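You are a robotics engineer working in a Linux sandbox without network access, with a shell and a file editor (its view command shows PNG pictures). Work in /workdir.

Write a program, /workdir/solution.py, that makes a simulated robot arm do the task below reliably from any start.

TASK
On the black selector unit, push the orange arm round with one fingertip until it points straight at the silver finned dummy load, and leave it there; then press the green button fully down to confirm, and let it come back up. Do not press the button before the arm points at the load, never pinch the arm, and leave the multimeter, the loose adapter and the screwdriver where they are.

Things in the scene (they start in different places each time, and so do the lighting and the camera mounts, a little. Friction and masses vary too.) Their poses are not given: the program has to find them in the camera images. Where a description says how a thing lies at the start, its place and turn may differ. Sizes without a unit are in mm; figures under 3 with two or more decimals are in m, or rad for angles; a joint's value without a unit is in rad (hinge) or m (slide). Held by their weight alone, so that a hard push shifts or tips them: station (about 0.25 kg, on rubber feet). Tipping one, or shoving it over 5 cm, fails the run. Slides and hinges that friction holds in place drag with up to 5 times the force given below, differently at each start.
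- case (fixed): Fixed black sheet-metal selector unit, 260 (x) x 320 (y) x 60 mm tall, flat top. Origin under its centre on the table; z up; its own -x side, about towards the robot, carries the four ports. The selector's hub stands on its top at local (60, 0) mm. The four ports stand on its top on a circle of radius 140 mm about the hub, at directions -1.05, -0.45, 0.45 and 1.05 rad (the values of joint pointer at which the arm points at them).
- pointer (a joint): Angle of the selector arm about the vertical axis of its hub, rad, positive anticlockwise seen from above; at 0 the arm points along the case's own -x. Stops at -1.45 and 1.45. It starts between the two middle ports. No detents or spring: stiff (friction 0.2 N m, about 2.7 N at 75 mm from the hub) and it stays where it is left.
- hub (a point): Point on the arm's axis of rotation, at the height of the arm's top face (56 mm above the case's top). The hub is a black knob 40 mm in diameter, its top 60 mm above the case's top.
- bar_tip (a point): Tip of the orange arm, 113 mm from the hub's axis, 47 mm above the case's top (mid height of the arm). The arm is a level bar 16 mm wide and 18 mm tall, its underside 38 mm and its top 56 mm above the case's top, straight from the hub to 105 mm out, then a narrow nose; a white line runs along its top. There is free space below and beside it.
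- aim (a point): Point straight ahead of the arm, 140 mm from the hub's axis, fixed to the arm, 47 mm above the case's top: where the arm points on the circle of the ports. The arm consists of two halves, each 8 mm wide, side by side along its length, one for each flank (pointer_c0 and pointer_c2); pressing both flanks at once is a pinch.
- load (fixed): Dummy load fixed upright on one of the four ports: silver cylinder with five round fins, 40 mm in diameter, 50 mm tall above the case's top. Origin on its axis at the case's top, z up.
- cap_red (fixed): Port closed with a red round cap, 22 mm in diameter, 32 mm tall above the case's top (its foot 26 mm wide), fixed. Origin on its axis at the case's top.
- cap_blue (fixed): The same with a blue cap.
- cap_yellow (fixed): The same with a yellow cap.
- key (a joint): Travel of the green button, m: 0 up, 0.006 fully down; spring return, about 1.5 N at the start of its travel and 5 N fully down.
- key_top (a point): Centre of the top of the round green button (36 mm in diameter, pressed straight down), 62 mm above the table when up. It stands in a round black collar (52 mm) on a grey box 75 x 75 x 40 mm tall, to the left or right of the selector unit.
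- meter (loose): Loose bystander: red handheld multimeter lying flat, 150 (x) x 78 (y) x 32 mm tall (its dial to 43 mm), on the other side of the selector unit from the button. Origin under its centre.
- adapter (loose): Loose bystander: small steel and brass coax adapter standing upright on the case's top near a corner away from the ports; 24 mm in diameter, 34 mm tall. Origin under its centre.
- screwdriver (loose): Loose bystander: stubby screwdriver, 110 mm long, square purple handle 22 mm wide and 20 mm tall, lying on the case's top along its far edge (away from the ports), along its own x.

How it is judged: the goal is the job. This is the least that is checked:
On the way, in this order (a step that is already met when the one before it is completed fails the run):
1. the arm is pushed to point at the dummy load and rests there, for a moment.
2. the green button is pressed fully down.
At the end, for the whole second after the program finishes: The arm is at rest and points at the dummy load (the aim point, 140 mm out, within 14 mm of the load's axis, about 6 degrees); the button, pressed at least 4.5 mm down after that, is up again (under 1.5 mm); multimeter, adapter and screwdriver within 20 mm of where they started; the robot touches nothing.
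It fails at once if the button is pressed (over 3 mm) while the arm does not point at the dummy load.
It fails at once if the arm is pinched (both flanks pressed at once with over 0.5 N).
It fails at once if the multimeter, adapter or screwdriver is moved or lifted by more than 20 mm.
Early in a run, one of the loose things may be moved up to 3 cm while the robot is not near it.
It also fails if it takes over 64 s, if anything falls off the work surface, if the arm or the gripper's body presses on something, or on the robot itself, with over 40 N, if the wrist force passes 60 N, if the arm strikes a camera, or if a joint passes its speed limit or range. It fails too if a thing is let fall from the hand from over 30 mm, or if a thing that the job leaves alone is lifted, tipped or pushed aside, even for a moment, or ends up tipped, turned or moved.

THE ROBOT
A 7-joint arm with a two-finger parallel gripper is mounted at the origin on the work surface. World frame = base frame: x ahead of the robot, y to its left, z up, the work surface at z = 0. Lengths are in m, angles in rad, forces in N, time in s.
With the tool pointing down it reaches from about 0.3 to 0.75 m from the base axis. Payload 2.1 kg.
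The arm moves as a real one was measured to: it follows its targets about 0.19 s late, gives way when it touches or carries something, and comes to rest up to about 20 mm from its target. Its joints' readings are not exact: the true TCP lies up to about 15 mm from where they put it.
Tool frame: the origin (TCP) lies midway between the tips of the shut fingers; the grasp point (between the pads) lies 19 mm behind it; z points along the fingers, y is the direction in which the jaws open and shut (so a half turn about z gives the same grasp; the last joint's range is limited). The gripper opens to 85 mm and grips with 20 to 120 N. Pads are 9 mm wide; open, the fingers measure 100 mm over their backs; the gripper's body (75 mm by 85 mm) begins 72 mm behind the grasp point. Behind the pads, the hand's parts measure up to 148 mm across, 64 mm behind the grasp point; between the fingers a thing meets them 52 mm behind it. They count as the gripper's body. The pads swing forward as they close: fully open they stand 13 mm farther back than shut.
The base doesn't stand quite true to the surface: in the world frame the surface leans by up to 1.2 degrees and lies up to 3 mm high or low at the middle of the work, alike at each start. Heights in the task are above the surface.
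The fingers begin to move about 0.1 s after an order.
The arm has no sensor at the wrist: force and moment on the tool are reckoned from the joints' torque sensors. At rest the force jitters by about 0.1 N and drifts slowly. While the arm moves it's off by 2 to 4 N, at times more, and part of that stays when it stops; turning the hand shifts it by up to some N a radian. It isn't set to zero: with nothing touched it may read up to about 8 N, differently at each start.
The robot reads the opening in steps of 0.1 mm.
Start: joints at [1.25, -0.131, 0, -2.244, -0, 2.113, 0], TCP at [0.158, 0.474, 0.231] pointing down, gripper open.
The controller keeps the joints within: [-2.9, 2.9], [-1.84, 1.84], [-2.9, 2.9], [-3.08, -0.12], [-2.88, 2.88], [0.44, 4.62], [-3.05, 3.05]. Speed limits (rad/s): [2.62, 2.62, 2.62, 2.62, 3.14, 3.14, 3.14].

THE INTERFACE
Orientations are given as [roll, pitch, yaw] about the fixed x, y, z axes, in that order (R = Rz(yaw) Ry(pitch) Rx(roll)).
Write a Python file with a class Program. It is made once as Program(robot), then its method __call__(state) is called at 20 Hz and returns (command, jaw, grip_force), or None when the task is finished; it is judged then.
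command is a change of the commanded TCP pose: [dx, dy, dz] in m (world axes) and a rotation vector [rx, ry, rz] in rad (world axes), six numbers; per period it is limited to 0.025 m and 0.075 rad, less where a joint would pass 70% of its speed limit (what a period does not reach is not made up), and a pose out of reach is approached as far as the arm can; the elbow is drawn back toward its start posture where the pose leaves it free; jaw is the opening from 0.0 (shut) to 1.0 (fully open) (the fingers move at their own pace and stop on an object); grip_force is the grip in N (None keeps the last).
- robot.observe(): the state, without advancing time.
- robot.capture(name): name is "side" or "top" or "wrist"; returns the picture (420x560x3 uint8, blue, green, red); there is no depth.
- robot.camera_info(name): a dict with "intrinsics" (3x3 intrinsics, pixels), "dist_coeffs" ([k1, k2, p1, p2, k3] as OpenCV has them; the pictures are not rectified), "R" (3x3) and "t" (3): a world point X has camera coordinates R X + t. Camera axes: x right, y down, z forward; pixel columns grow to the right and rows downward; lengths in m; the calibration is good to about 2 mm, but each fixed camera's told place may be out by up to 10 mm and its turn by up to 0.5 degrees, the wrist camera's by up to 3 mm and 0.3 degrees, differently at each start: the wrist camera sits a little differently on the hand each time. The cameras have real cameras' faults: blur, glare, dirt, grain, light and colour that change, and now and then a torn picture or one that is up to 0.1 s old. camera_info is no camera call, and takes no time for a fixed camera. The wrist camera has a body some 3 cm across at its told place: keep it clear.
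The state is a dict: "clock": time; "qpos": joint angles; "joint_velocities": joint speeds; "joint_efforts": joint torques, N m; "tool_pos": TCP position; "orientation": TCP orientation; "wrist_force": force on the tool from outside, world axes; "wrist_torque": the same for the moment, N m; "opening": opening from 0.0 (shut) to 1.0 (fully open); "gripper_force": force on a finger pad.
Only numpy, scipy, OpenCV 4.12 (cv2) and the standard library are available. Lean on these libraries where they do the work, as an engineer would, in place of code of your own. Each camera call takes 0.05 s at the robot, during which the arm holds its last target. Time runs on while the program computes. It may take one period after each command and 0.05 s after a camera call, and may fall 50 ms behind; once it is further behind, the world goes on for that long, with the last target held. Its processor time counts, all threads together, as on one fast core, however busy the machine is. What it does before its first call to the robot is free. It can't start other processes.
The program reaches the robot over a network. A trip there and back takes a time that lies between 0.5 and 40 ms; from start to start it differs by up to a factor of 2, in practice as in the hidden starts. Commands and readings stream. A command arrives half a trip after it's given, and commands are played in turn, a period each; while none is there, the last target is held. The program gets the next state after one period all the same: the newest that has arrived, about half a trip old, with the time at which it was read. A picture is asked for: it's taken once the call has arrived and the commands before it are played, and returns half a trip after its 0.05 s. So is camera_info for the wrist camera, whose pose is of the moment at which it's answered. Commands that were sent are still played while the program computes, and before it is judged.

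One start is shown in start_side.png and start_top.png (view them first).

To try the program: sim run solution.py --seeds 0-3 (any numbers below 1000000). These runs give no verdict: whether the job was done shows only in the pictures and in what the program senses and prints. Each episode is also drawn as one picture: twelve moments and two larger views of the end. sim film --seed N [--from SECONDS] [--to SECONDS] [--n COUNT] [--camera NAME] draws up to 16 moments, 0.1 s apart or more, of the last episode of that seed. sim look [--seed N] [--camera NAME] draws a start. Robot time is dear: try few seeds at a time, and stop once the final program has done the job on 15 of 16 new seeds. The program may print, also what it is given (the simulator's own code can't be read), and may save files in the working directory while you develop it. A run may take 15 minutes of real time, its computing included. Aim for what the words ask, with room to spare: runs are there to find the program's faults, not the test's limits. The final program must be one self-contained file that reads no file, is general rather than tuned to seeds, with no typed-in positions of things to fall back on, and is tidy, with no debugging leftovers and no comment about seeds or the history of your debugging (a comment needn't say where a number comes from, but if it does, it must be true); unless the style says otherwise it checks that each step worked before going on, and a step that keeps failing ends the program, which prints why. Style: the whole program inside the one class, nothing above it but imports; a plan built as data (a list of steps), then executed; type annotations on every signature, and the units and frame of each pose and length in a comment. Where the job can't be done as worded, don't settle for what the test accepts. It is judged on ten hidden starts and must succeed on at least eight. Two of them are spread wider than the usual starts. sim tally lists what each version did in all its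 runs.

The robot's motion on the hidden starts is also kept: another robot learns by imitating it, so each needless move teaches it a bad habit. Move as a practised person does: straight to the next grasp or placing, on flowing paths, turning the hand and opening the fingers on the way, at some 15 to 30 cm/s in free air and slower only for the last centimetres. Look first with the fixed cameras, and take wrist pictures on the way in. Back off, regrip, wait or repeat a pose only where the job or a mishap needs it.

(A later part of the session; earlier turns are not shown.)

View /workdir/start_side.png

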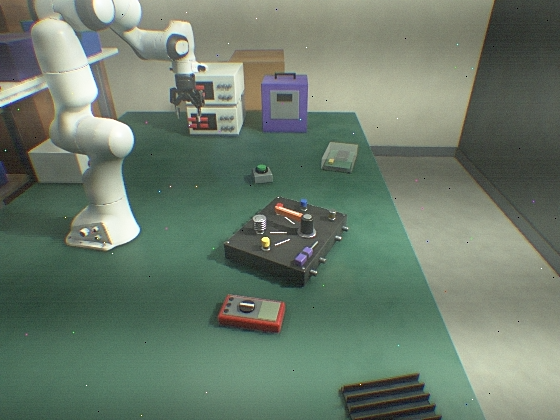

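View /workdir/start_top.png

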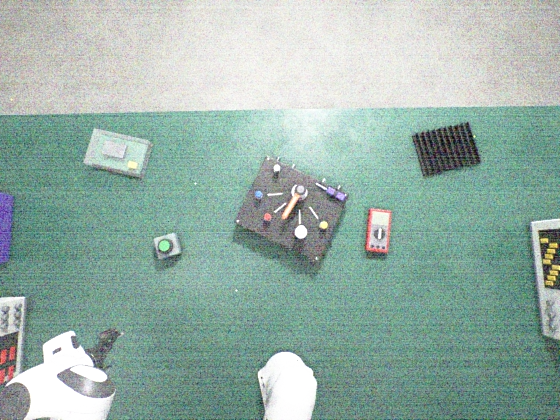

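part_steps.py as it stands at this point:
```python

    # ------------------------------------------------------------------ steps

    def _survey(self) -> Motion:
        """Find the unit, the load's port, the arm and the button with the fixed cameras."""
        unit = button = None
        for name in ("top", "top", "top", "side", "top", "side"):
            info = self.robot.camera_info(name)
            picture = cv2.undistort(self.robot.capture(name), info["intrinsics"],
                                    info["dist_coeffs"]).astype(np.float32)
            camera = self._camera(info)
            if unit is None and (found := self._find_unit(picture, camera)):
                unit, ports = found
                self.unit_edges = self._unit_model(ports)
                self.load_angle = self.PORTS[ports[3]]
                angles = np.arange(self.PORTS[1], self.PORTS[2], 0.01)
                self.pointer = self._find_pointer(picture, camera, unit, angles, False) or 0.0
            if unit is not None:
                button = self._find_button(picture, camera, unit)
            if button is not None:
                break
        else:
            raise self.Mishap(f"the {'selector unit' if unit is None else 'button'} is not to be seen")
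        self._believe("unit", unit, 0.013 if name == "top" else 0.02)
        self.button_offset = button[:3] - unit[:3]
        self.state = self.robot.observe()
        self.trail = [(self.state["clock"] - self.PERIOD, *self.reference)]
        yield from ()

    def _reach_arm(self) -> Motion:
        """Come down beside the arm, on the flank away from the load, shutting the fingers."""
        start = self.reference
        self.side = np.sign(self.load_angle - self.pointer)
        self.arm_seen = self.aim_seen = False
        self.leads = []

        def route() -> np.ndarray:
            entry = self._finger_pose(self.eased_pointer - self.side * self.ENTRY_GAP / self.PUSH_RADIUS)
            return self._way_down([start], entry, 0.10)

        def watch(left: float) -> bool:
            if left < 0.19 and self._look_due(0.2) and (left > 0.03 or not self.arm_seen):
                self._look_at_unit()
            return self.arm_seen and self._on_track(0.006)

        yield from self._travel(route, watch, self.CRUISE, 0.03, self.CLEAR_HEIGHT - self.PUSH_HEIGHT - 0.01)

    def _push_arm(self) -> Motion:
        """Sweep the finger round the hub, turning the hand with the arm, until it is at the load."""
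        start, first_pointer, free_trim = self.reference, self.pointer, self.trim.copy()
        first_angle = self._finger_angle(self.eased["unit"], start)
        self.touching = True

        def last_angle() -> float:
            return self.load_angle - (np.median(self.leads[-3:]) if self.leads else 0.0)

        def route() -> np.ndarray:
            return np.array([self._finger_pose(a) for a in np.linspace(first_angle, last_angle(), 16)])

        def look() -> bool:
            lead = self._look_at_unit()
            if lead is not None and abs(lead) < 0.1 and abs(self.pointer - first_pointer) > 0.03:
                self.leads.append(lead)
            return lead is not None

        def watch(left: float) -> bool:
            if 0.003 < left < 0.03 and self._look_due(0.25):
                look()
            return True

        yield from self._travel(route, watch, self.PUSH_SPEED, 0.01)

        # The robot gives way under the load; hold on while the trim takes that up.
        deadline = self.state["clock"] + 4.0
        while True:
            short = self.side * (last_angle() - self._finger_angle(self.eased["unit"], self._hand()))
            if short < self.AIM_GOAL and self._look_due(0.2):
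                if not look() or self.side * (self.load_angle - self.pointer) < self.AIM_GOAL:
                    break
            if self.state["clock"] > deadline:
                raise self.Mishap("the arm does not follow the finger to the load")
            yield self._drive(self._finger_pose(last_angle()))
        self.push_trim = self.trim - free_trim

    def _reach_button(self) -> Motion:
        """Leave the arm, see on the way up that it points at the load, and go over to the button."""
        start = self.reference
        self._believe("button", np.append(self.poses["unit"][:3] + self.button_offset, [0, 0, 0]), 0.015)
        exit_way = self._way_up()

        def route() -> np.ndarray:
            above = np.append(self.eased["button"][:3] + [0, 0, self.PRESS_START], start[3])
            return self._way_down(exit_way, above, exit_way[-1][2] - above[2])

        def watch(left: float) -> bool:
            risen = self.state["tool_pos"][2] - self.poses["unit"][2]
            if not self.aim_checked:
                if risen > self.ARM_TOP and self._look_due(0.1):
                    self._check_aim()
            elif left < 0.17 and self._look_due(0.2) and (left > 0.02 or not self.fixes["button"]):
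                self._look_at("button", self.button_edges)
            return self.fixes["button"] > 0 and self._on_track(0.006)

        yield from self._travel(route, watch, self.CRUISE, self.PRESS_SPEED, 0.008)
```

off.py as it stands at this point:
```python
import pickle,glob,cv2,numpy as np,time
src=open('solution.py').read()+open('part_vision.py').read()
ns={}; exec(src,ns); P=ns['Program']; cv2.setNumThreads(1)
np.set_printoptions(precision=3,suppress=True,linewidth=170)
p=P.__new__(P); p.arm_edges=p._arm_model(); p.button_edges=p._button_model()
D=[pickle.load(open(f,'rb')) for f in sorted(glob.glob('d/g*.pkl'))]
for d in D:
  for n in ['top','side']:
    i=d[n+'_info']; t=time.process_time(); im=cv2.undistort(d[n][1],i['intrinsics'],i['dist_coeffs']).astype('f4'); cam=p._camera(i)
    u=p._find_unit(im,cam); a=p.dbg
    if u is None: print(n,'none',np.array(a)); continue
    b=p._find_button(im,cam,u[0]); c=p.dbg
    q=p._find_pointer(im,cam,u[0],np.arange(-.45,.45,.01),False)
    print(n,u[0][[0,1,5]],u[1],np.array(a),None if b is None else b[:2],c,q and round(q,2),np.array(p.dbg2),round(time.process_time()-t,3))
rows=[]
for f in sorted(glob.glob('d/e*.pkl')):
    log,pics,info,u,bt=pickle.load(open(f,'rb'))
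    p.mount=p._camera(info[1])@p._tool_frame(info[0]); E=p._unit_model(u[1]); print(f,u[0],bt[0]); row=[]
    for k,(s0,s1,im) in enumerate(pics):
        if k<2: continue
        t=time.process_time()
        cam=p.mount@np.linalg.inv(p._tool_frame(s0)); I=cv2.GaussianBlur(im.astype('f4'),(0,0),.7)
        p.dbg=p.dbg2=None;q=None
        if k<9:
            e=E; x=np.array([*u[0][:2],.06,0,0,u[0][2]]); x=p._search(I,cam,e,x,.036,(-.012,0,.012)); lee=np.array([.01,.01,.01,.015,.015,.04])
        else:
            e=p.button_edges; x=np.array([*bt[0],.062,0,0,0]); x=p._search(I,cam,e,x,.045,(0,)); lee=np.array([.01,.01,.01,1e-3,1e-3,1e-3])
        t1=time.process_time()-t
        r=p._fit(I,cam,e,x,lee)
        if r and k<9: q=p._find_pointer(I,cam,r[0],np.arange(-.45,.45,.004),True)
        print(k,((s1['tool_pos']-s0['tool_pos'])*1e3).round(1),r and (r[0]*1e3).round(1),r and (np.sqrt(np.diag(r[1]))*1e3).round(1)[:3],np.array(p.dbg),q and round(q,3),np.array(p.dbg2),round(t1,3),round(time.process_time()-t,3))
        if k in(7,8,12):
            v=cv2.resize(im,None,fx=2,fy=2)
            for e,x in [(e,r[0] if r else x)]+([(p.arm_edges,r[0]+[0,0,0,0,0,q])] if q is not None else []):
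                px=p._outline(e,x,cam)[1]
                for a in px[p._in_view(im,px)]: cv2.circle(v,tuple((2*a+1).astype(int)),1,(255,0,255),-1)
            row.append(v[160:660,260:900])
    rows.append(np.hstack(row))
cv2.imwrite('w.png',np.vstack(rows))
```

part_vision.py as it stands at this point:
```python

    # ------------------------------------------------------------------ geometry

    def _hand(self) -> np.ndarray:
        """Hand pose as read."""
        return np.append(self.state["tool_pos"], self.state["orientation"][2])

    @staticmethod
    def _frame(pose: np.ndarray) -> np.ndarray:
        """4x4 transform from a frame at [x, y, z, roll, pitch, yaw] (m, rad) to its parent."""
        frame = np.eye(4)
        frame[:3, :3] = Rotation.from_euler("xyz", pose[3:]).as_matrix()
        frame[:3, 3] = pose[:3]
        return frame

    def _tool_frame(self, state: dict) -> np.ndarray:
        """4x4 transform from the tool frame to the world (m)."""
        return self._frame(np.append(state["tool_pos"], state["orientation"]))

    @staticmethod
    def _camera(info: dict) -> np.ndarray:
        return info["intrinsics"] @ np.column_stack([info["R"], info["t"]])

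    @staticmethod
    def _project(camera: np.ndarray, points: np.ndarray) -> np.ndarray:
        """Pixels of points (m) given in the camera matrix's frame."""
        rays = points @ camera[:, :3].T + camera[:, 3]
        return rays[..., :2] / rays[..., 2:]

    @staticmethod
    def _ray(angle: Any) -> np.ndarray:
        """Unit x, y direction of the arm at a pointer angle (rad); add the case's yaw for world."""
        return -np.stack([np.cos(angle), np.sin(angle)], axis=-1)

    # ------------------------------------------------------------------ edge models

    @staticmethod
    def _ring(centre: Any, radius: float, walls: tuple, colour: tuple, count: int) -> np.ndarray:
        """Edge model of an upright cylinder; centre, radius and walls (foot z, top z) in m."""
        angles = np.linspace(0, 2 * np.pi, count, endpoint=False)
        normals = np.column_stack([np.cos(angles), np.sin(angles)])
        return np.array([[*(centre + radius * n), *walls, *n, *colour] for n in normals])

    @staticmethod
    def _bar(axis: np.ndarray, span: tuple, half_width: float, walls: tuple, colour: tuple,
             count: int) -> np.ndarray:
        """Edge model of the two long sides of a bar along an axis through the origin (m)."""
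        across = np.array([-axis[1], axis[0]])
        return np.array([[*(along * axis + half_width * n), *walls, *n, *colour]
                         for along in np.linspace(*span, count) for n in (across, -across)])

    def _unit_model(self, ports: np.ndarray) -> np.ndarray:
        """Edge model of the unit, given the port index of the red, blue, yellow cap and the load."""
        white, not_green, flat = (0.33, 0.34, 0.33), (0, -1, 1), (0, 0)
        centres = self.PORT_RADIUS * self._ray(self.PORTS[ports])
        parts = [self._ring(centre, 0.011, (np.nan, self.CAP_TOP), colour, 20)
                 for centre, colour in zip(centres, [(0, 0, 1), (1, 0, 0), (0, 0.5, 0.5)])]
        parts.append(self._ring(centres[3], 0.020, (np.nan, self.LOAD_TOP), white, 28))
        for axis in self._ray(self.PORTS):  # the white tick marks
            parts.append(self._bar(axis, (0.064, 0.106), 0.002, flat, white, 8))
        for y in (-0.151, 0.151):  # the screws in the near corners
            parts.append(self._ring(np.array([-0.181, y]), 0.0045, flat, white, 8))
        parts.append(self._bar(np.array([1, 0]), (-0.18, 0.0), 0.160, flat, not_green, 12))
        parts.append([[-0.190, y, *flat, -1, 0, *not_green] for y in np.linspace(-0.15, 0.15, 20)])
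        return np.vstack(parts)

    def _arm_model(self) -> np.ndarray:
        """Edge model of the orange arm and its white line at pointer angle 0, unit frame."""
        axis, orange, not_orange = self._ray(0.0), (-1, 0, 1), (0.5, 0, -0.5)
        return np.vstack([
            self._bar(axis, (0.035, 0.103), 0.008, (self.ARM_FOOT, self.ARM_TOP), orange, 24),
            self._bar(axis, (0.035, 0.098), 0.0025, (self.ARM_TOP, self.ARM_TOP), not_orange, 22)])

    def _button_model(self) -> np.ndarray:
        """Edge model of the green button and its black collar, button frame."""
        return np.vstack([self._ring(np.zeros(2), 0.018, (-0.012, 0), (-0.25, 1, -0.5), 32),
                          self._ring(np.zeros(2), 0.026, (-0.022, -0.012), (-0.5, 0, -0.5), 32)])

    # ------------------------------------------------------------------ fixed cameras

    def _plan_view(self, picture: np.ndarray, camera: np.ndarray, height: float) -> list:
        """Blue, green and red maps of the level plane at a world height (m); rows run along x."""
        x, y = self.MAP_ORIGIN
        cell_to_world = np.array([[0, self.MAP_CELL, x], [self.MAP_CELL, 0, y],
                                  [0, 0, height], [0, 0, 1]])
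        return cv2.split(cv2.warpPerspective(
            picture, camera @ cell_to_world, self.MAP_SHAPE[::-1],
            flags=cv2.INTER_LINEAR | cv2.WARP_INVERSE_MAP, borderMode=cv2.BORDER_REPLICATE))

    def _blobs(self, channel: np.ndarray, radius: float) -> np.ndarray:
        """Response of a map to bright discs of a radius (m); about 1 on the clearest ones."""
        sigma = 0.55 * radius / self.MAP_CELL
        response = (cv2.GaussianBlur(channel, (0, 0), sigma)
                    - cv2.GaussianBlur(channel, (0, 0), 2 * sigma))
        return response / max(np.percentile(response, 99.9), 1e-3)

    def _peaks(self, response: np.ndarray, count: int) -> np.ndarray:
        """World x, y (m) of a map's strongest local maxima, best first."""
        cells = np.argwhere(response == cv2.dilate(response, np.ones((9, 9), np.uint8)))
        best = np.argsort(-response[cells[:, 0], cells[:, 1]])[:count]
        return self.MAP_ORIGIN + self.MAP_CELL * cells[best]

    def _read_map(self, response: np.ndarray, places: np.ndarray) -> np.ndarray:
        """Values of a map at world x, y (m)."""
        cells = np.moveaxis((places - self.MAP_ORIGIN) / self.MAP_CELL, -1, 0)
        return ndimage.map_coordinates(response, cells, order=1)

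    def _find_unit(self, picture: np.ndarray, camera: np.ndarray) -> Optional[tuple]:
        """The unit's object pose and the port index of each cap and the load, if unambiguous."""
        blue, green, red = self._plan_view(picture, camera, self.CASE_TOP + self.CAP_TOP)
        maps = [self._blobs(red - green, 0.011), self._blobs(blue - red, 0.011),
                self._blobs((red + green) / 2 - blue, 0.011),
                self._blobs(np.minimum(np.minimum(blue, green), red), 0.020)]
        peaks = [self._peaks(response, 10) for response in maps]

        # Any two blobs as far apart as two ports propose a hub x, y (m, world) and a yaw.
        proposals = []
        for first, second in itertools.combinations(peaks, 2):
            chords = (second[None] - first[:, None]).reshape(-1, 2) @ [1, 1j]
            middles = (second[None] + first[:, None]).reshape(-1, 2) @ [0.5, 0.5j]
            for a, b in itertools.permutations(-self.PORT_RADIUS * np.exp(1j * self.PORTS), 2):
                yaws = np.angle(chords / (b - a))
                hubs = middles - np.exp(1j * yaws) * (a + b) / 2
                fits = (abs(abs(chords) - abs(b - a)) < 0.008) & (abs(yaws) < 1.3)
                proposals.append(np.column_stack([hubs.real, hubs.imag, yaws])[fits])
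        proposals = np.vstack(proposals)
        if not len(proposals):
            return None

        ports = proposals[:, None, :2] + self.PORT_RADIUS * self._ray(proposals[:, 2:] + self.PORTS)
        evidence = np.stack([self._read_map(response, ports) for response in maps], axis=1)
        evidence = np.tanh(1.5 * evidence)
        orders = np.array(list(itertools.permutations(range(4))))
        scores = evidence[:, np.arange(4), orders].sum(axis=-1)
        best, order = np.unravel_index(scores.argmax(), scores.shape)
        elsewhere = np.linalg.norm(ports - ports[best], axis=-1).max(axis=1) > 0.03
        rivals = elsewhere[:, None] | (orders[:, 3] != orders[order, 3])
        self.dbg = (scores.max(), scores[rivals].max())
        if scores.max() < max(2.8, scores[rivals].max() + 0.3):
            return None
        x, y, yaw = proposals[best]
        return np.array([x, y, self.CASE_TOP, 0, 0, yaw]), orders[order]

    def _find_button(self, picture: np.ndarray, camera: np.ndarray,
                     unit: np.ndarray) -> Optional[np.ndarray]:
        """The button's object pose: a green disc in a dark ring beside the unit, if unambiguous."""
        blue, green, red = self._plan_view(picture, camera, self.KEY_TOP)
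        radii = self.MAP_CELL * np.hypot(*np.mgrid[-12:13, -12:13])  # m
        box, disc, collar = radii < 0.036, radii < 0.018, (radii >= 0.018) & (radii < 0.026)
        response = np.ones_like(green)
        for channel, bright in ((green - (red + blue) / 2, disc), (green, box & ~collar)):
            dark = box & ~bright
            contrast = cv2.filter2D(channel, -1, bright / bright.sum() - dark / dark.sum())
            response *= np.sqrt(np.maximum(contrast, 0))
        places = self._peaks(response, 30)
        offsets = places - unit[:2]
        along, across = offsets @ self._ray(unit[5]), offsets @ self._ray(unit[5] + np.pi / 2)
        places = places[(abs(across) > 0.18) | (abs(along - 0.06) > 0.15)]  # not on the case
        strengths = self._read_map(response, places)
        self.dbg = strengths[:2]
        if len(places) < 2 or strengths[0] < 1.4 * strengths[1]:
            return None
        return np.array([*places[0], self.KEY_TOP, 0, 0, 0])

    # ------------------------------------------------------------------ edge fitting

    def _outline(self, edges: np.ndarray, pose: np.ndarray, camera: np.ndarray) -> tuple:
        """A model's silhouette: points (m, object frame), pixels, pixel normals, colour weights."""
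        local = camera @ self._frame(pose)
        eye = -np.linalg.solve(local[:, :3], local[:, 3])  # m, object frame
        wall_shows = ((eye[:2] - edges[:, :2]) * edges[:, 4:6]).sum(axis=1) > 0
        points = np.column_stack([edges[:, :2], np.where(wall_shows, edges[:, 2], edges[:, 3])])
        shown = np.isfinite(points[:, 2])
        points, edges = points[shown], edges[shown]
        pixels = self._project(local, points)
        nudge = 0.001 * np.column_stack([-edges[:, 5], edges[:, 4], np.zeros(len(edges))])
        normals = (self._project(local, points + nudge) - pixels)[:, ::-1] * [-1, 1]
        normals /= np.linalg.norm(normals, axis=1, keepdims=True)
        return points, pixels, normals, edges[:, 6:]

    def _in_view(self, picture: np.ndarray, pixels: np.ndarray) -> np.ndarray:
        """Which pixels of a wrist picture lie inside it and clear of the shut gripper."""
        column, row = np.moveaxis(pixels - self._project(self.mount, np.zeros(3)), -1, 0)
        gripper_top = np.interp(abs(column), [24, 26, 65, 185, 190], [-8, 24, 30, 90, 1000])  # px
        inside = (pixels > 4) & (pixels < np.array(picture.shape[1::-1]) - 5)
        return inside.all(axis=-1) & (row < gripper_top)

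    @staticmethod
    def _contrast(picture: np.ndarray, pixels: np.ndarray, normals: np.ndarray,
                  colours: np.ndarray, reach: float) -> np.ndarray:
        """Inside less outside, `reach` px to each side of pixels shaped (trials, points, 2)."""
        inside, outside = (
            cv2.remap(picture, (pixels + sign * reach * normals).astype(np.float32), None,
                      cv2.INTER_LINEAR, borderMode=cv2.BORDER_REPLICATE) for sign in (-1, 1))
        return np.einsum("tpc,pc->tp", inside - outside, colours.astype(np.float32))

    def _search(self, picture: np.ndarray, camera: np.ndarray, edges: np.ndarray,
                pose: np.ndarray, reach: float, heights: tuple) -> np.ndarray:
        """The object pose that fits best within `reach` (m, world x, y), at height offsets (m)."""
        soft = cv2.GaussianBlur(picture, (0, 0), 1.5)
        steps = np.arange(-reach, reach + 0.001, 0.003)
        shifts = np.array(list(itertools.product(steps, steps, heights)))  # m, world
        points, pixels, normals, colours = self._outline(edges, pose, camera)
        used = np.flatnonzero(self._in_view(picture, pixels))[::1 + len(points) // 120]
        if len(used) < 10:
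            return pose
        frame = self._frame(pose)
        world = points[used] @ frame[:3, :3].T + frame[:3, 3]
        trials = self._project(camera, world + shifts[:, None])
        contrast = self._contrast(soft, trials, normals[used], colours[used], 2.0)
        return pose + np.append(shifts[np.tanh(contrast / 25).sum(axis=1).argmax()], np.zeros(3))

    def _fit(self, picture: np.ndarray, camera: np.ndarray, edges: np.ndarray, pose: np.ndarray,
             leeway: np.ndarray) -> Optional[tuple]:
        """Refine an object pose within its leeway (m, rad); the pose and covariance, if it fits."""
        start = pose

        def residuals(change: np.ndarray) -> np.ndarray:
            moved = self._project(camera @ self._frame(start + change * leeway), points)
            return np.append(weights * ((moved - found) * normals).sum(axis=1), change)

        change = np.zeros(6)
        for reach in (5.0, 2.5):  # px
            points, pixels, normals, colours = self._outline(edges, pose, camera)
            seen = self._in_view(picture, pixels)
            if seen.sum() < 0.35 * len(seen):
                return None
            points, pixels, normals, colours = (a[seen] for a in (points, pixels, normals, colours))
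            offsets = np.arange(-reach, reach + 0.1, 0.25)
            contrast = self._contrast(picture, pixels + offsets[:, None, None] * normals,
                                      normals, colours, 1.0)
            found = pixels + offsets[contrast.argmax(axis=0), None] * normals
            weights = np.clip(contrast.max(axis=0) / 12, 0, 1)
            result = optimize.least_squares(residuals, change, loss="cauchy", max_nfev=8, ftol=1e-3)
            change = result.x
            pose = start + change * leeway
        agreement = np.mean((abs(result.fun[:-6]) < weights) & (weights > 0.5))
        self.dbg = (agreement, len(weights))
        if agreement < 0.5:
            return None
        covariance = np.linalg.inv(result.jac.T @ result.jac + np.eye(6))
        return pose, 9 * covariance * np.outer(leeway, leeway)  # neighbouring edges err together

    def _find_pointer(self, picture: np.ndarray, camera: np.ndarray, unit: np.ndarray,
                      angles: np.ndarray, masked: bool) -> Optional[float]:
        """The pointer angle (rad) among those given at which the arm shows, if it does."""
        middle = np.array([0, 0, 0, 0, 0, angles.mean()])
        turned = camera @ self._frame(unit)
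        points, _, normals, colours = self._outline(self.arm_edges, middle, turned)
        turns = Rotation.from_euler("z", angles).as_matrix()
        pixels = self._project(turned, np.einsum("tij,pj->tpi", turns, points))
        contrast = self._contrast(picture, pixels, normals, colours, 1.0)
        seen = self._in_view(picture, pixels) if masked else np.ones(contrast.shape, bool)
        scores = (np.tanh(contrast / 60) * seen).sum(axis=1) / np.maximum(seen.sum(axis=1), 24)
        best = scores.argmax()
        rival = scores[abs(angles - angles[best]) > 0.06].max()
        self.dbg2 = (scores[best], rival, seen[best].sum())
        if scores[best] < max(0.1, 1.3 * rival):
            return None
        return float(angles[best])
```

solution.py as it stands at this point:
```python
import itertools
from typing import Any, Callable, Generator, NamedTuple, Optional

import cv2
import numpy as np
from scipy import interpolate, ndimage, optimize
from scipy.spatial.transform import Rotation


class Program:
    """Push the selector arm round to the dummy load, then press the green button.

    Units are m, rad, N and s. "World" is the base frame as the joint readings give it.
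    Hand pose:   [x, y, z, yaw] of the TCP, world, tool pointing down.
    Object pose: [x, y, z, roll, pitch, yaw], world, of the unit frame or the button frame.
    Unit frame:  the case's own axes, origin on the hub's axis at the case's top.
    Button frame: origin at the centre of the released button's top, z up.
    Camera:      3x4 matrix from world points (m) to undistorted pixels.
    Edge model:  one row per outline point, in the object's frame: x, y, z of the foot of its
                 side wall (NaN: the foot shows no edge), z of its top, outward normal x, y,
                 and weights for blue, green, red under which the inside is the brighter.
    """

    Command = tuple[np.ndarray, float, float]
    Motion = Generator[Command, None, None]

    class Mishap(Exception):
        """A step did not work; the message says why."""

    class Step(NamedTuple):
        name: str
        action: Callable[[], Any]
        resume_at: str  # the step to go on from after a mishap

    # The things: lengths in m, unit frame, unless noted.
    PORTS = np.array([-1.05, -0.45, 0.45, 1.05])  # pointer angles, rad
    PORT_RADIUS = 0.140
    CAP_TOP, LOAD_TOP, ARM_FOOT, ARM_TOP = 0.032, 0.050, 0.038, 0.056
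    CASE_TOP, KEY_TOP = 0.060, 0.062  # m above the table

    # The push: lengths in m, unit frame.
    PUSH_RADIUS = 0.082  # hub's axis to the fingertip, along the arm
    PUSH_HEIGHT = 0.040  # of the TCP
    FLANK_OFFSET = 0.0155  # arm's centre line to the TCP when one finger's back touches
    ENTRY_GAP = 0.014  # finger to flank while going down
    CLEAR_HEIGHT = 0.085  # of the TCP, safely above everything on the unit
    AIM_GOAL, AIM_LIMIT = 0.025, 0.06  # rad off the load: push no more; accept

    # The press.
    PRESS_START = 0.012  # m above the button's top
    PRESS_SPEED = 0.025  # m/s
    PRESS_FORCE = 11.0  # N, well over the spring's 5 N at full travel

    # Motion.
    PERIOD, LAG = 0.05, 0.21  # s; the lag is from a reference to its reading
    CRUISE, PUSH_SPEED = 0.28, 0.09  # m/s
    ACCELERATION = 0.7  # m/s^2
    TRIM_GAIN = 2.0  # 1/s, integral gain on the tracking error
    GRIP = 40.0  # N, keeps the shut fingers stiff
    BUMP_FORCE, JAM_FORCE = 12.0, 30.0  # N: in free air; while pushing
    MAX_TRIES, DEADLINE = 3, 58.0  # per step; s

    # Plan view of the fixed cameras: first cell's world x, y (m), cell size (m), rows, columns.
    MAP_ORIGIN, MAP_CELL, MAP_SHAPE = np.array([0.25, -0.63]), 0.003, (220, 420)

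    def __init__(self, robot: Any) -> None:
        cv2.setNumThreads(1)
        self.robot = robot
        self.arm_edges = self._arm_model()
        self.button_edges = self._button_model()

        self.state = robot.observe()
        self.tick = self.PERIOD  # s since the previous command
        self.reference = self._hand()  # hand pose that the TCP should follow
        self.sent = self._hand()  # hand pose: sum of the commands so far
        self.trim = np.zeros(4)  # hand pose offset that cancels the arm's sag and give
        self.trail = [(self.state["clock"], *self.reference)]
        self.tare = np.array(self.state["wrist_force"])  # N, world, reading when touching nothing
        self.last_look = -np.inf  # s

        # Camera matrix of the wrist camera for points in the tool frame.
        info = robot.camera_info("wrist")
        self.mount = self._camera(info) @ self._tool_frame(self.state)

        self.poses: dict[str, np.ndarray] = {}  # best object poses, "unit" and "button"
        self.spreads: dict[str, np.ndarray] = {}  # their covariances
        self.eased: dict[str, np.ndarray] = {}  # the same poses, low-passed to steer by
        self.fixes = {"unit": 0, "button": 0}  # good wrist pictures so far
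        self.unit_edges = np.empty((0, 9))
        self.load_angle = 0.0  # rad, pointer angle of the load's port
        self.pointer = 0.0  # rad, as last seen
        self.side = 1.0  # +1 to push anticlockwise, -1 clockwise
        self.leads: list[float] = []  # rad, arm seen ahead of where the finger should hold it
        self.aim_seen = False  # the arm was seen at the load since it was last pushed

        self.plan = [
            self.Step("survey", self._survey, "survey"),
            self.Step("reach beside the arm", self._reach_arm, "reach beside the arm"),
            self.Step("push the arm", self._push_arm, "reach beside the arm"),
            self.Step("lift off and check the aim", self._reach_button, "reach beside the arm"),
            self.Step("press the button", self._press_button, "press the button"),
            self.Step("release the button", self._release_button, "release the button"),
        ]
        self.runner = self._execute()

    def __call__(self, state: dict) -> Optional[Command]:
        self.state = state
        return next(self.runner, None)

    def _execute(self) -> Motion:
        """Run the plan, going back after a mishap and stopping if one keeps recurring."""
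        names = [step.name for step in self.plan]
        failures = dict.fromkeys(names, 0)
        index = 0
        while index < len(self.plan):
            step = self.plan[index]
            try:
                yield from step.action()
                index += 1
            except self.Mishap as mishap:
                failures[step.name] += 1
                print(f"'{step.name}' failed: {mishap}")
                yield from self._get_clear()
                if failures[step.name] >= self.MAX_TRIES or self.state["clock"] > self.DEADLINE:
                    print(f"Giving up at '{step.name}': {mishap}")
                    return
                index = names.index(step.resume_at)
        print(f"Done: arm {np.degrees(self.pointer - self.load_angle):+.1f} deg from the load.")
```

```bash
cd /workdir; cat > part_head.py <<'E'
import itertools
from typing import Any, Callable, Generator, NamedTuple, Optional

import cv2
import numpy as np
from scipy import interpolate, ndimage, optimize
from scipy.spatial.transform import Rotation, Slerp


class Program:
    """Push the selector arm round to the dummy load, then press the green button.

    Units are m, rad, N and s. "World" is the base frame as the joint readings give it.
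    Hand pose:    [x, y, z, yaw] of the TCP, world, tool pointing down.
    Object pose:  [x, y, z, roll, pitch, yaw], world, of the unit frame or the button frame.
    Unit frame:   the case's own axes, origin on the hub's axis at the case's top.
    Button frame: origin at the centre of the released button's top, z up.
    Camera:       3x4 matrix from world points (m) to undistorted pixels.
    Edge model:   one row per outline point, in the object's frame (m): x, y, z of the foot of
                  its side wall (NaN: the foot shows no edge), z of its top, outward normal
                  x, y, and weights for blue, green, red under which the inside is brighter.
    """

    Command = tuple[np.ndarray, float, float]
    Motion = Generator[Command, None, None]

    class Step(NamedTuple):
        name: str
        action: Callable[[], Any]
        after_mishap: str  # the step to go on from if this one fails

    class Mishap(Exception):
        """A step did not work; the message says why."""

    class BadAim(Mishap):
        """The arm has to be pushed again."""

    # The things: lengths in m, unit frame, unless noted.
    PORTS = np.array([-1.05, -0.45, 0.45, 1.05])  # pointer angles, rad
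    PORT_RADIUS = 0.140
    CAP_TOP, LOAD_TOP, ARM_FOOT, ARM_TOP = 0.032, 0.050, 0.038, 0.056
    CASE_TOP, KEY_TOP = 0.060, 0.062  # m above the table

    # The push: lengths in m, unit frame.
    PUSH_RADIUS = 0.082  # hub's axis to the fingertip, along the arm
    PUSH_HEIGHT = 0.040  # of the TCP
    FLANK_OFFSET = 0.0155  # arm's centre line to the TCP when one finger's back touches
    ENTRY_GAP = 0.014  # finger to flank while going down
    CLEAR_HEIGHT = 0.110  # of the TCP while crossing the unit
    AIM_GOAL, AIM_LIMIT = 0.02, 0.06  # rad off the load: push no more; still acceptable

    # The press: lengths in m, button frame.
    PRESS_START, KEY_TRAVEL, RETREAT = 0.010, 0.006, 0.060
    PRESS_SPEED = 0.025  # m/s
    PRESS_FORCE = 11.0  # N, well over the spring's 5 N at full travel

    # Motion.
    PERIOD, LAG = 0.05, 0.21  # s; the lag is from a reference pose to its reading
    CRUISE, PUSH_SPEED = 0.28, 0.09  # m/s
    ACCELERATION, BRAKING = 0.7, 0.18  # m/s^2
    TRIM_GAIN = 2.0  # 1/s, integral gain on the tracking error
    GRIP = 40.0  # N
    BUMP_FORCE, JAM_FORCE = 12.0, 30.0  # N, the most allowed in free air and in contact
    MAX_TRIES, DEADLINE = 3, 52.0  # per step; s, no new try after that

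    # Plan view of a fixed camera: first cell's world x, y (m), cell size (m), rows and columns.
    MAP_ORIGIN, MAP_CELL, MAP_SHAPE = np.array([0.25, -0.63]), 0.003, (220, 420)

    # How far a fit may move an object pose from where the search put it (m, rad).
    LEEWAY = {"unit": np.array([0.01, 0.01, 0.01, 0.015, 0.015, 0.04]),
              "button": np.array([0.01, 0.01, 0.01, 0.001, 0.001, 0.001])}

    def __init__(self, robot: Any) -> None:
        cv2.setNumThreads(1)
        self.edges = {"arm": self._arm_model(), "button": self._button_model()}
        self.plan = [
            self.Step("survey", self._survey, "survey"),
            self.Step("reach the arm", self._reach_arm, "reach the arm"),
            self.Step("push the arm", self._push_arm, "reach the arm"),
            self.Step("reach the button", self._reach_button, "reach the button"),
            self.Step("press the button", self._press_button, "reach the button"),
            self.Step("release the button", self._release_button, "release the button"),
        ]

        self.robot = robot
        self.state = robot.observe()
        # The wrist camera's matrix for points in the tool frame (m).
        self.mount = self._camera(robot.camera_info("wrist")) @ self._tool_frame(self.state)

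        self.reference = self._hand()  # hand pose that the TCP is to follow
        self.trail: list[np.ndarray] = []  # recent [time, reference] rows
        self.sent = self._hand()  # hand pose: the sum of the commands so far
        self.error = np.zeros(4)  # hand pose offset: lagged reference less reading
        self.trim = np.zeros(4)  # hand pose offset that cancels the robot's sag and give
        self.free_trim = np.zeros(4)  # the trim before the latest contact
        self.strain = np.zeros(4)  # the part of the trim still to be let out after a contact
        self.tare = np.array(self.state["wrist_force"])  # N, world: reading in free air
        self.touching_until = -np.inf  # s
        self.last_look = -np.inf  # s

        # Object poses of "unit" and "button" and the "pointer" angle (rad), as best known
        # and low-passed to steer by.
        self.known: dict[str, Any] = {}
        self.eased: dict[str, Any] = {}
        self.spread: dict[str, np.ndarray] = {}  # covariance of each object pose
        self.fixes: dict[str, int] = {}  # wrist pictures in a row that agreed on it
        self.seen_from: dict[str, np.ndarray] = {}  # hand pose at the last of them
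        self.button_offset = np.zeros(3)  # m, world axes: unit frame to button as surveyed
        self.load_angle = 0.0  # rad, pointer angle of the load's port
        self.side = 1.0  # +1 to push anticlockwise, -1 clockwise
        self.back_off = np.zeros(4)  # hand pose offset that takes the finger off the flank
        self.aim_errors: list[float] = []  # rad, arm less load as seen since the push ended
        self.aimed = False
        self.runner = self._execute()

    def __call__(self, state: dict) -> Optional[Command]:
        self.state = state
        return next(self.runner, None)

    def _execute(self) -> Motion:
        """Run the plan, going back after a mishap and stopping if one keeps recurring."""
        names = [step.name for step in self.plan]
        failures = dict.fromkeys(names, 0)
        index = 0
        while index < len(self.plan):
            step = self.plan[index]
            try:
                yield from step.action()
                index += 1
            except self.Mishap as mishap:
                print(f"'{step.name}' failed: {mishap}.")
                failures[step.name] += 1
                yield from self._get_clear()
                if failures[step.name] >= self.MAX_TRIES or self.state["clock"] > self.DEADLINE:
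                    print(f"Giving up at '{step.name}': {mishap}.")
                    return
                push_again = isinstance(mishap, self.BadAim)
                index = names.index("reach the arm" if push_again else step.after_mishap)
        print(f"Done: arm {np.degrees(self.aim_errors[-1]):+.1f} deg off the load, button pressed.")
E
cat > part_steps.py <<'E'

    # ------------------------------------------------------------------ steps

    def _survey(self) -> Motion:
        """Find the unit, the load's port, the arm and the button with the fixed cameras."""
        for name in ("top", "top", "top", "side", "top", "side"):
            info = self.robot.camera_info(name)
            picture = cv2.undistort(self.robot.capture(name), info["intrinsics"],
                                    info["dist_coeffs"]).astype(np.float32)
            camera = self._camera(info)
            if "unit" not in self.known:
                if (found := self._find_unit(picture, camera)) is None:
                    continue
                unit, ports = found
                self._expect("unit", unit, 0.012 if name == "top" else 0.018)
                self.edges["unit"] = self._unit_model(ports)
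                self.load_angle = self.PORTS[ports[3]]
                angles = np.arange(self.PORTS[1], self.PORTS[2], 0.01)
                pointer = self._find_pointer(picture, camera, unit, angles, masked=False)
                self.known["pointer"] = angles.mean() if pointer is None else pointer
                self.eased["pointer"] = self.known["pointer"]
            if (button := self._find_button(picture, camera, self.known["unit"])) is not None:
                self.button_offset = button - self.known["unit"][:3]
                self.state = self.robot.observe()
                yield self._drive(self.reference)
                return
        raise self.Mishap(f"the {'button' if 'unit' in self.known else 'unit'} is not to be seen")

    def _reach_arm(self) -> Motion:
        """Come down beside the arm, on the flank away from the load, shutting the fingers."""
        start = self.reference
        self.side = np.sign(self.load_angle - self.known["pointer"])
        self.aimed = arm_seen = False

        def route() -> np.ndarray:
            gap = self.side * self.ENTRY_GAP / self.PUSH_RADIUS  # rad
            return self._way_down([start], self._finger_pose(self.eased["pointer"] - gap), 0.10)

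        def watch(left: float) -> bool:
            nonlocal arm_seen
            if left < 0.16 and (left > 0.05 or not self._sure_of("unit") or not arm_seen):
                if self._look_due(0.2):
                    arm_seen |= self._look_at_arm() is not None
            return arm_seen and self._sure_of("unit") and self._on_track("unit")

        yield from self._travel(route, self.CRUISE, 0.03, watch, gate=0.036)

    def _push_arm(self) -> Motion:
        """Sweep the finger round the hub, turning the hand with the arm, until it is at the load."""
        first_pointer = self.known["pointer"]
        first_angle = self._finger_angle(self.eased["unit"], self.reference[:3])
        leads = []  # rad, how far the arm was seen ahead of where the finger should hold it
        self.aim_errors = []
        self.touching_until = np.inf

        def last_angle() -> float:
            return self.load_angle - (np.median(leads[-3:]) if leads else 0.0)

        def route() -> np.ndarray:
            return np.array([self._finger_pose(a) for a in np.linspace(first_angle, last_angle(), 16)])

        def look() -> bool:
            lead = self._look_at_arm()
            pushed = self.side * (self.known["pointer"] - first_pointer) > 0.03
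            if lead is not None and pushed and abs(lead) < 0.1:
                leads.append(lead)
            return lead is not None

        def watch(left: float) -> bool:
            if left < 0.02 and self._look_due(0.25):
                look()
            return True

        yield from self._travel(route, self.PUSH_SPEED, 0.01, watch)

        # The robot gives way under the arm's friction; hold on while the trim takes that up.
        deadline = self.state["clock"] + 4.0
        while True:
            angle = self._finger_angle(self.known["unit"], self.state["tool_pos"])
            if self.side * (last_angle() - angle) < self.AIM_GOAL and self._look_due(0.15):
                if not look():
                    break
                aim_error = self.known["pointer"] - self.load_angle
                if self.side * aim_error > -1.5 * self.AIM_GOAL:
                    self.aim_errors.append(aim_error)
                    break
            if self.state["clock"] > deadline:
                raise self.Mishap("the arm does not go with the finger to the load")
            self._check_force()
            yield self._drive(self._finger_pose(last_angle()))
        self._let_go()
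        self.back_off[:2] = -0.008 * self.side * self._ray(self.reference[3] + np.pi / 2)

    def _reach_button(self) -> Motion:
        """Leave the arm, see on the way up that it points at the load, and go to the button."""
        self._expect("button", np.append(self.known["unit"][:3] + self.button_offset, [0, 0, 0]), 0.015)
        way_up = self._way_up()

        def route() -> np.ndarray:
            above = np.append(self.eased["button"][:3] + [0, 0, self.PRESS_START], way_up[0][3])
            return self._way_down(way_up, above, way_up[-1][2] - above[2])

        def watch(left: float) -> bool:
            if not self.aimed:
                self._check_aim(way_up[0][:3])
            elif left < 0.16 and (left > 0.04 or not self._sure_of("button")) and self._look_due(0.2):
                self._look_at("button")
            return self.aimed and self._sure_of("button") and self._on_track("button")

        yield from self._travel(route, self.CRUISE, self.PRESS_SPEED, watch, gate=0.012)

    def _check_aim(self, left_at: np.ndarray) -> None:
        """Judge the aim by pictures taken once the TCP has risen from `left_at` (m, world)."""
        moved = self.state["tool_pos"] - left_at
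        if moved[2] < self.ARM_TOP - self.PUSH_HEIGHT or not self._look_due(0.1):
            return
        if self._look_at_arm() is not None:
            self.aim_errors.append(self.known["pointer"] - self.load_angle)
        elif np.linalg.norm(moved[:2]) < 0.06:
            return
        good = np.abs(self.aim_errors) < self.AIM_LIMIT
        if len(good) and good[-1]:
            self.aimed = True
        elif not len(good):
            raise self.BadAim("the arm is not to be seen after the push")
        elif (~good).sum() > 1 or np.linalg.norm(moved[:2]) >= 0.06:
            raise self.BadAim(f"the arm is {np.degrees(self.aim_errors[-1]):+.1f} deg off the load")

    def _press_button(self) -> Motion:
        """Press straight down until the force shows that the button is against its stop."""
        self.touching_until = np.inf
        depth = self.reference[2]  # m, world z of the reference
        firm = 0
        while firm < 2:
            if depth < self.known["button"][2] - 0.045:
                raise self.Mishap("the fingers found no firm stop on the button")
            depth -= self.PRESS_SPEED * self.PERIOD
            pose = np.array([*self.eased["button"][:2], depth, self.reference[3]])
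            yield self._drive(pose, trim_height=False)
            self._check_force()
            firm = firm + 1 if (self.state["wrist_force"] - self.tare)[2] > self.PRESS_FORCE else 0
        offset = self.state["tool_pos"] - self.known["button"][:3]
        if np.linalg.norm(offset[:2]) > 0.012 or abs(offset[2] + self.KEY_TRAVEL) > 0.015:
            raise self.Mishap("the fingers stopped on something other than the button")
        self._let_go()

    def _release_button(self) -> Motion:
        """Lift straight off the button, so that it comes back up."""
        start = self.reference
        end = np.array([*start[:2], self.known["button"][2] + self.RETREAT, start[3]])

        def route() -> np.ndarray:
            return np.linspace(start, end, 3)

        yield from self._travel(route, self.CRUISE, 0.02)
        if self.state["tool_pos"][2] < self.known["button"][2] + self.RETREAT / 3:
            raise self.Mishap("the fingers did not come clear of the button")

    def _get_clear(self) -> Motion:
        """After a mishap, stop pressing and rise above everything on the unit."""
        if "unit" not in self.known:
            return
        self._let_go()
        way_up = self._way_up()

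        def route() -> np.ndarray:
            return np.array(way_up)

        if way_up[-1][2] > way_up[0][2] + 0.01:
            yield from self._travel(route, self.CRUISE, 0.02, guarded=False)

    # ------------------------------------------------------------------ paths and tracking

    def _finger_pose(self, angle: float) -> np.ndarray:
        """Hand pose at which the back of one finger holds the arm at a pointer angle (rad)."""
        unit = self.eased["unit"]
        place = (self.PUSH_RADIUS * self._ray(angle)
                 - self.side * self.FLANK_OFFSET * self._ray(angle + np.pi / 2))  # m, unit frame
        return np.append((self._frame(unit) @ [*place, self.PUSH_HEIGHT, 1])[:3], unit[5] + angle)

    def _finger_angle(self, unit: np.ndarray, tcp: np.ndarray) -> float:
        """Pointer angle (rad) at which a TCP position (m, world) would hold the arm."""
        x, y = np.linalg.solve(self._frame(unit), [*tcp, 1])[:2]
        return np.arctan2(-y, -x) + self.side * np.arctan2(self.FLANK_OFFSET, self.PUSH_RADIUS)

    def _way_up(self) -> list[np.ndarray]:
        """Hand poses that lead off the flank, if the finger is at it, and up to crossing height."""
        start = self.reference
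        rise = np.array([0, 0, max(self.known["unit"][2] + self.CLEAR_HEIGHT - start[2], 0), 0])
        way = [start, start + self.back_off + 0.15 * rise, start + self.back_off + rise]
        self.back_off = np.zeros(4)
        return way

    @staticmethod
    def _way_down(first: list[np.ndarray], goal: np.ndarray, drop: float) -> np.ndarray:
        """Hand poses on from `first`, across, and down from `drop` (m) above a goal hand pose."""
        corner = goal + [0, 0, drop, 0]
        back = first[-1] - corner
        share = min(0.5, 0.14 / max(np.linalg.norm(back[:2]), 1e-6))
        lead_in = corner + back * [share, share, share, share / 3]
        return np.array([*first, lead_in, corner, goal + [0, 0, 0.015, 0], goal])

    def _travel(self, route: Callable[[], np.ndarray], cruise: float, end_speed: float,
                watch: Optional[Callable[[float], bool]] = None, gate: float = 0.0,
                guarded: bool = True) -> Motion:
        """Follow the spline of the route's hand poses, which may shift as pictures come in.

        Speeds are in m/s. `watch` is given the way left (m) each period; the hand enters the
        last `gate` m only once it answers True.
        """
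        grid = np.linspace(0, 1, 100)
        progress, left, waited = 0.0, np.inf, 0.0
        speed = self._reference_speed()
        while left > 0:
            ready = watch is None or watch(left)
            if guarded:
                self._check_force()
            poses = route()
            knots = np.r_[0, 0, np.linspace(0, 1, len(poses) - 1), 1, 1]
            path = interpolate.BSpline(knots, poses, 2)
            lengths = np.linalg.norm(np.diff(path(grid), axis=0) * [1, 1, 1, 0.05], axis=1)
            along = np.r_[0, np.cumsum(lengths + 1e-9)]  # m, a turn of 1 rad counting as 50 mm
            left = along[-1] - np.interp(progress, grid, along)
            tick = self._tick()
            speed = min(speed + self.ACCELERATION * tick, cruise,
                        np.sqrt(end_speed ** 2 + 2 * self.BRAKING * max(left - speed * tick / 2, 0)))
            if ready and left < gate + 0.01:
                gate = 0.0
            elif not ready:
                room = max(left - gate, 0)
                speed = min(speed, np.sqrt(2 * self.ACCELERATION * room), room / tick)
                waited += tick * (room < 0.002)
                if waited > 2.5:
                    raise self.Mishap("no sure view of the place to come down on")
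            left = max(left - speed * tick, 0)
            progress = np.interp(along[-1] - left, along, grid)
            yield self._drive(path(progress))

    def _tick(self) -> float:
        """Time (s) to cover with the next command: more than a period after a picture."""
        if not self.trail:
            return self.PERIOD
        return np.clip(self.state["clock"] - self.trail[-1][0], self.PERIOD, 0.11)

    def _reference_speed(self) -> float:
        """Speed (m/s) of the reference over the last period."""
        if len(self.trail) < 2:
            return 0.0
        change = self.trail[-1] - self.trail[-2]
        return np.linalg.norm(change[1:4]) / max(change[0], self.PERIOD)

    def _drive(self, reference: np.ndarray, trim_height: bool = True) -> Command:
        """The command for a reference hand pose, trimmed so that the readings come to match."""
        clock, tick = self.state["clock"], self._tick()
        self.reference = reference
        self.trail = self.trail[-15:] + [np.append(clock, reference)]
        times, *tracks = np.transpose(self.trail)
        self.error = [np.interp(clock - self.LAG, times, track) for track in tracks] - self._hand()
        let_out = self.strain * min(tick / 0.1, 1)
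        self.strain = self.strain - let_out
        self.trim = self.trim - let_out + self.TRIM_GAIN * tick * self.error * [1, 1, trim_height, 1]
        self.trim = np.clip(self.trim, -0.06, 0.06)
        if clock > self.touching_until:
            self.free_trim = self.trim
            self.tare += (self.state["wrist_force"] - self.tare) * tick / 0.4
        for name, value in self.known.items():
            self.eased[name] = self.eased[name] + (value - self.eased[name]) * min(tick / 0.15, 1)

        change = reference + self.trim - self.sent
        change /= max(1, np.linalg.norm(change[:3]) / 0.024, abs(change[3]) / 0.072)
        self.sent = self.sent + change
        return np.array([*change[:3], 0, 0, change[3]]), 0.0, self.GRIP

    def _let_go(self) -> None:
        """Make the present pose the reference and let out the force built up in a contact."""
        self.reference = self._hand()
        self.trail = []
        self.trim = self.sent - self.reference
        self.strain = self.trim - self.free_trim
        self.touching_until = self.state["clock"] + 0.7

    def _on_track(self, name: str) -> bool:
        """Whether the hand is within 6 mm, in world x and y, of where it should be over a thing."""
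        pending = (self.known[name] - self.eased[name])[:2]
        return np.linalg.norm(self.error[:2] + pending) < 0.006

    def _check_force(self) -> None:
        force = np.linalg.norm(self.state["wrist_force"] - self.tare)
        if force > (self.BUMP_FORCE if self.state["clock"] > self.touching_until else self.JAM_FORCE):
            raise self.Mishap(f"unexpected force of {force:.0f} N on the hand")

    # ------------------------------------------------------------------ wrist camera

    def _expect(self, name: str, pose: np.ndarray, sigma: float) -> None:
        """Start on a thing from a rough object pose, good to about `sigma` (m)."""
        self.known[name] = self.eased[name] = pose
        self.spread[name] = np.diag(np.append([sigma, sigma, 0.008], self.LEEWAY[name][3:]) ** 2)
        self.fixes[name] = 0
        self.search_reach = 3 * sigma

    def _sure_of(self, name: str) -> bool:
        return self.fixes[name] >= 2

    def _look_due(self, interval: float) -> bool:
        return self.state["clock"] - self.last_look >= interval

    def _wrist_picture(self) -> tuple:
        """A wrist picture, the tool frame then, and the tool's velocity (m/s, rad/s, world)."""
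        before = self.state
        picture = cv2.GaussianBlur(self.robot.capture("wrist").astype(np.float32), (0, 0), 0.7)
        self.state = after = self.robot.observe()
        self.last_look = after["clock"]
        span = max(after["clock"] - before["clock"], self.PERIOD)
        share = 1 - self.PERIOD / span  # the picture is taken as the camera call begins
        shift = after["tool_pos"] - before["tool_pos"]
        turns = Rotation.from_euler("xyz", [before["orientation"], after["orientation"]])
        tool = self._frame(np.append(before["tool_pos"] + share * shift,
                                     Slerp([0, 1], turns)(share).as_euler("xyz")))
        return picture, tool, shift / span, (turns[1] * turns[0].inv()).as_rotvec() / span

    def _look_at(self, name: str) -> Optional[tuple]:
        """Update a thing's object pose by a wrist picture; that picture, tool frame and pose."""
        picture, tool, velocity, spin = self._wrist_picture()
        camera = self.mount @ np.linalg.inv(tool)
        reach = 0.009 if self._sure_of(name) else self.search_reach
        heights = (-0.012, 0, 0.012) if name == "unit" and not self.fixes[name] else (0,)
        rough = self._search(picture, camera, self.edges[name], self.known[name], reach, heights)
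        fit = self._fit(picture, camera, self.edges[name], rough, self.LEEWAY[name])
        if fit is None:
            return None

        # Kalman update. A picture may be stale, which errs along the hand's motion, and the
        # error of the joint readings changes as the hand moves.
        pose, noise = fit
        stale = 0.04 * np.append(velocity + np.cross(spin, pose[:3] - tool[:3, 3]), spin)
        noise = noise + np.outer(stale, stale)
        innovation = pose - self.known[name]
        agrees = np.linalg.norm(innovation[:2]) < 0.008 + 2 * np.linalg.norm(stale[:3])
        if self.fixes[name]:
            moved = np.linalg.norm((self._hand() - self.seen_from[name]) * [1, 1, 1, 0.1])  # m
            drift = (0.01 + moved) * np.array([0.06, 0.06, 0.03, 0.1, 0.1, 0.1])
            self.spread[name] += np.diag(drift ** 2)
            if not agrees:
                self.spread[name][:2, :2] += np.eye(2) * 0.015 ** 2
        gain = self.spread[name] @ np.linalg.inv(self.spread[name] + noise)
        self.known[name] = self.known[name] + gain @ innovation
        self.spread[name] = (np.eye(6) - gain) @ self.spread[name]
        self.fixes[name] = self.fixes[name] + 1 if agrees else 1
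        self.seen_from[name] = self._hand()
        return picture, tool, pose

    def _look_at_arm(self) -> Optional[float]:
        """Update the unit and the pointer; the arm's lead (rad) over the finger, if it is seen."""
        if (view := self._look_at("unit")) is None:
            return None
        picture, tool, unit = view
        finger = self._finger_angle(unit, tool[:3, 3])
        low, high = sorted([self.known["pointer"], np.clip(finger, *sorted(
            [self.known["pointer"], self.load_angle]))])
        pointer = self._find_pointer(picture, self.mount @ np.linalg.inv(tool), unit,
                                     np.arange(low - 0.35, high + 0.35, 0.004), masked=True)
        if pointer is None:
            return None
        self.known["pointer"] = pointer
        return pointer - finger
E
python3 - <<'E'
s=open('part_vision.py').read()
s=s.replace('''unit: np.ndarray) -> Optional[np.ndarray]:
        """The button's object pose: a green disc in a dark ring beside the unit, if unambiguous."""''','''unit: np.ndarray) -> Optional[np.ndarray]:
        """Top (m, world) of the green disc in a dark ring beside the unit, if unambiguous."""''')
s=s.replace("return np.array([*places[0], self.KEY_TOP, 0, 0, 0])","return np.append(places[0], self.KEY_TOP)")
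s=s.replace('''        middle = np.array([0, 0, 0, 0, 0, angles.mean()])
        turned = camera @ self._frame(unit)
        points, _, normals, colours = self._outline(self.arm_edges, middle, turned)
        turns = Rotation.from_euler("z", angles).as_matrix()
        pixels = self._project(turned, np.einsum("tij,pj->tpi", turns, points))
        contrast = self._contrast(picture, pixels, normals, colours, 1.0)
        seen = self._in_view(picture, pixels) if masked else np.ones(contrast.shape, bool)
        scores = (np.tanh(contrast / 60) * seen).sum(axis=1) / np.maximum(seen.sum(axis=1), 24)
        best = scores.argmax()
        rival = scores[abs(angles - angles[best]) > 0.06].max()
        self.dbg2 = (scores[best], rival, seen[best].sum())
        if scores[best] < max(0.1, 1.3 * rival):
            return None
        return float(angles[best])
''','''        local = camera @ self._frame(unit)
        turns = Rotation.from_euler("z", angles).as_matrix()
        best = len(angles) // 2
        for _ in range(2):  # which side wall shows depends on the answer
            arm = np.array([0, 0, 0, 0, 0, angles[best]])
            points, _, normals, colours = self._outline(self.edges["arm"], arm, local)
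            pixels = self._project(local, points @ turns.transpose(0, 2, 1))
            contrast = self._contrast(picture, pixels, normals, colours, 1.0)
            seen = self._in_view(picture, pixels) if masked else np.ones(contrast.shape, bool)
            scores = (np.tanh(contrast / 60) * seen).sum(axis=1) / np.maximum(seen.sum(axis=1), 24)
            best = scores.argmax()
        rival = scores[abs(angles - angles[best]) > 0.06].max()
        self.dbg2 = (scores[best], rival, seen[best].sum())
        if seen[best].sum() < 12 or scores[best] < max(0.1, 1.3 * rival):
            return None
        return float(angles[best])
''')
open('part_vision.py','w').write(s)
E
cat > part_dev.py <<'E'


import pickle, time
Base = Program
class Program(Base):
    def __init__(s, robot):
        s.log=[]; s.pics=[]; s.ev=[]; s.dbg=s.dbg2=None; s.fixed=[]
        super().__init__(robot)
        def wrap(st):
            def f():
                s.ev.append((round(s.state['clock'],2),st.name)); yield from st.action()
            return s.Step(st.name,f,st.after_mishap)
        s.plan=[wrap(st) for st in s.plan]
    def _wrist_picture(s):
        r=super()._wrist_picture(); s.dbg=s.dbg2=None
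        s.pics.append(dict(t=s.state['clock'],im=r[0],tool=r[1],v=r[2],w=r[3])); return r
    def _look_at(s,name):
        prior=s.known[name].copy()
        r=super()._look_at(name); s.pics[-1].update(name=name,prior=prior,pose=r and r[2],known=s.known[name].copy(),dbg=s.dbg,fixes=s.fixes[name]); return r
    def _look_at_arm(s):
        r=super()._look_at_arm(); s.pics[-1].update(lead=r,pointer=s.known['pointer'],dbg2=s.dbg2); return r
    def __call__(s,state):
        c=super().__call__(state)
        s.log.append(dict(s=s.state,ref=s.reference.copy(),sent=s.sent.copy(),trim=s.trim.copy(),err=s.error.copy(),tare=s.tare.copy(),unit=s.known.get('unit'),button=s.known.get('button')))
        if c is None:
            print(s.ev, 'load',s.load_angle,'aim',np.round(s.aim_errors,3))
            tag=f"{s.known['unit'][0]*1e4:.0f}_{s.known['unit'][1]*1e4:.0f}" if 'unit' in s.known else 'x'
            print('tag',tag)
            for p in s.pics: p['im']=p['im'].astype('u1')
            pickle.dump(dict(log=s.log,pics=s.pics,ev=s.ev,mount=s.mount,edges=s.edges,load=s.load_angle),open(f'd/r_{tag}.pkl','wb'))
        return c
E
cat > build.sh <<'E'
cat part_head.py part_steps.py part_vision.py part_dev.py > dev.py
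cat part_head.py part_steps.py part_vision.py | grep -v "self.dbg" > solution.py
E
sh build.sh; sim run dev.py --seeds 0-1
```

```text
seed 0: ran (11.16 s, 0.05 s of it while the program computed)
  peaks (forces smoothed over 0.04 s; joint_speed as a share of its limit): {'wrist_N': 13.58, 'joint_speed': 0.34}
  printed:
    Done: arm -0.3 deg off the load, button pressed.
    [(0.01, 'survey'), (0.11, 'reach the arm'), (3.73, 'push the arm'), (5.38, 'reach the button'), (7.85, 'press the button'), (9.0, 'release the button')] load -0.45 aim [ 0.    -0.006]
    tag 6613_-981
seed 1: ran (11.5 s, 0.12 s of it while the program computed)
  peaks (forces smoothed over 0.04 s; joint_speed as a share of its limit): {'wrist_N': 13.42, 'joint_speed': 0.39}
  printed:
    Done: arm -0.1 deg off the load, button pressed.
    [(0.01, 'survey'), (0.12, 'reach the arm'), (3.35, 'push the arm'), (5.59, 'reach the button'), (8.04, 'press the button'), (9.34, 'release the button')] load -1.05 aim [ 0.01  -0.002]
    tag 5691_-164
seed 0 drawn, picture: /workdir/pics/film_18_0.png
seed 1 drawn, picture: /workdir/pics/film_18_1.png
2 run
```

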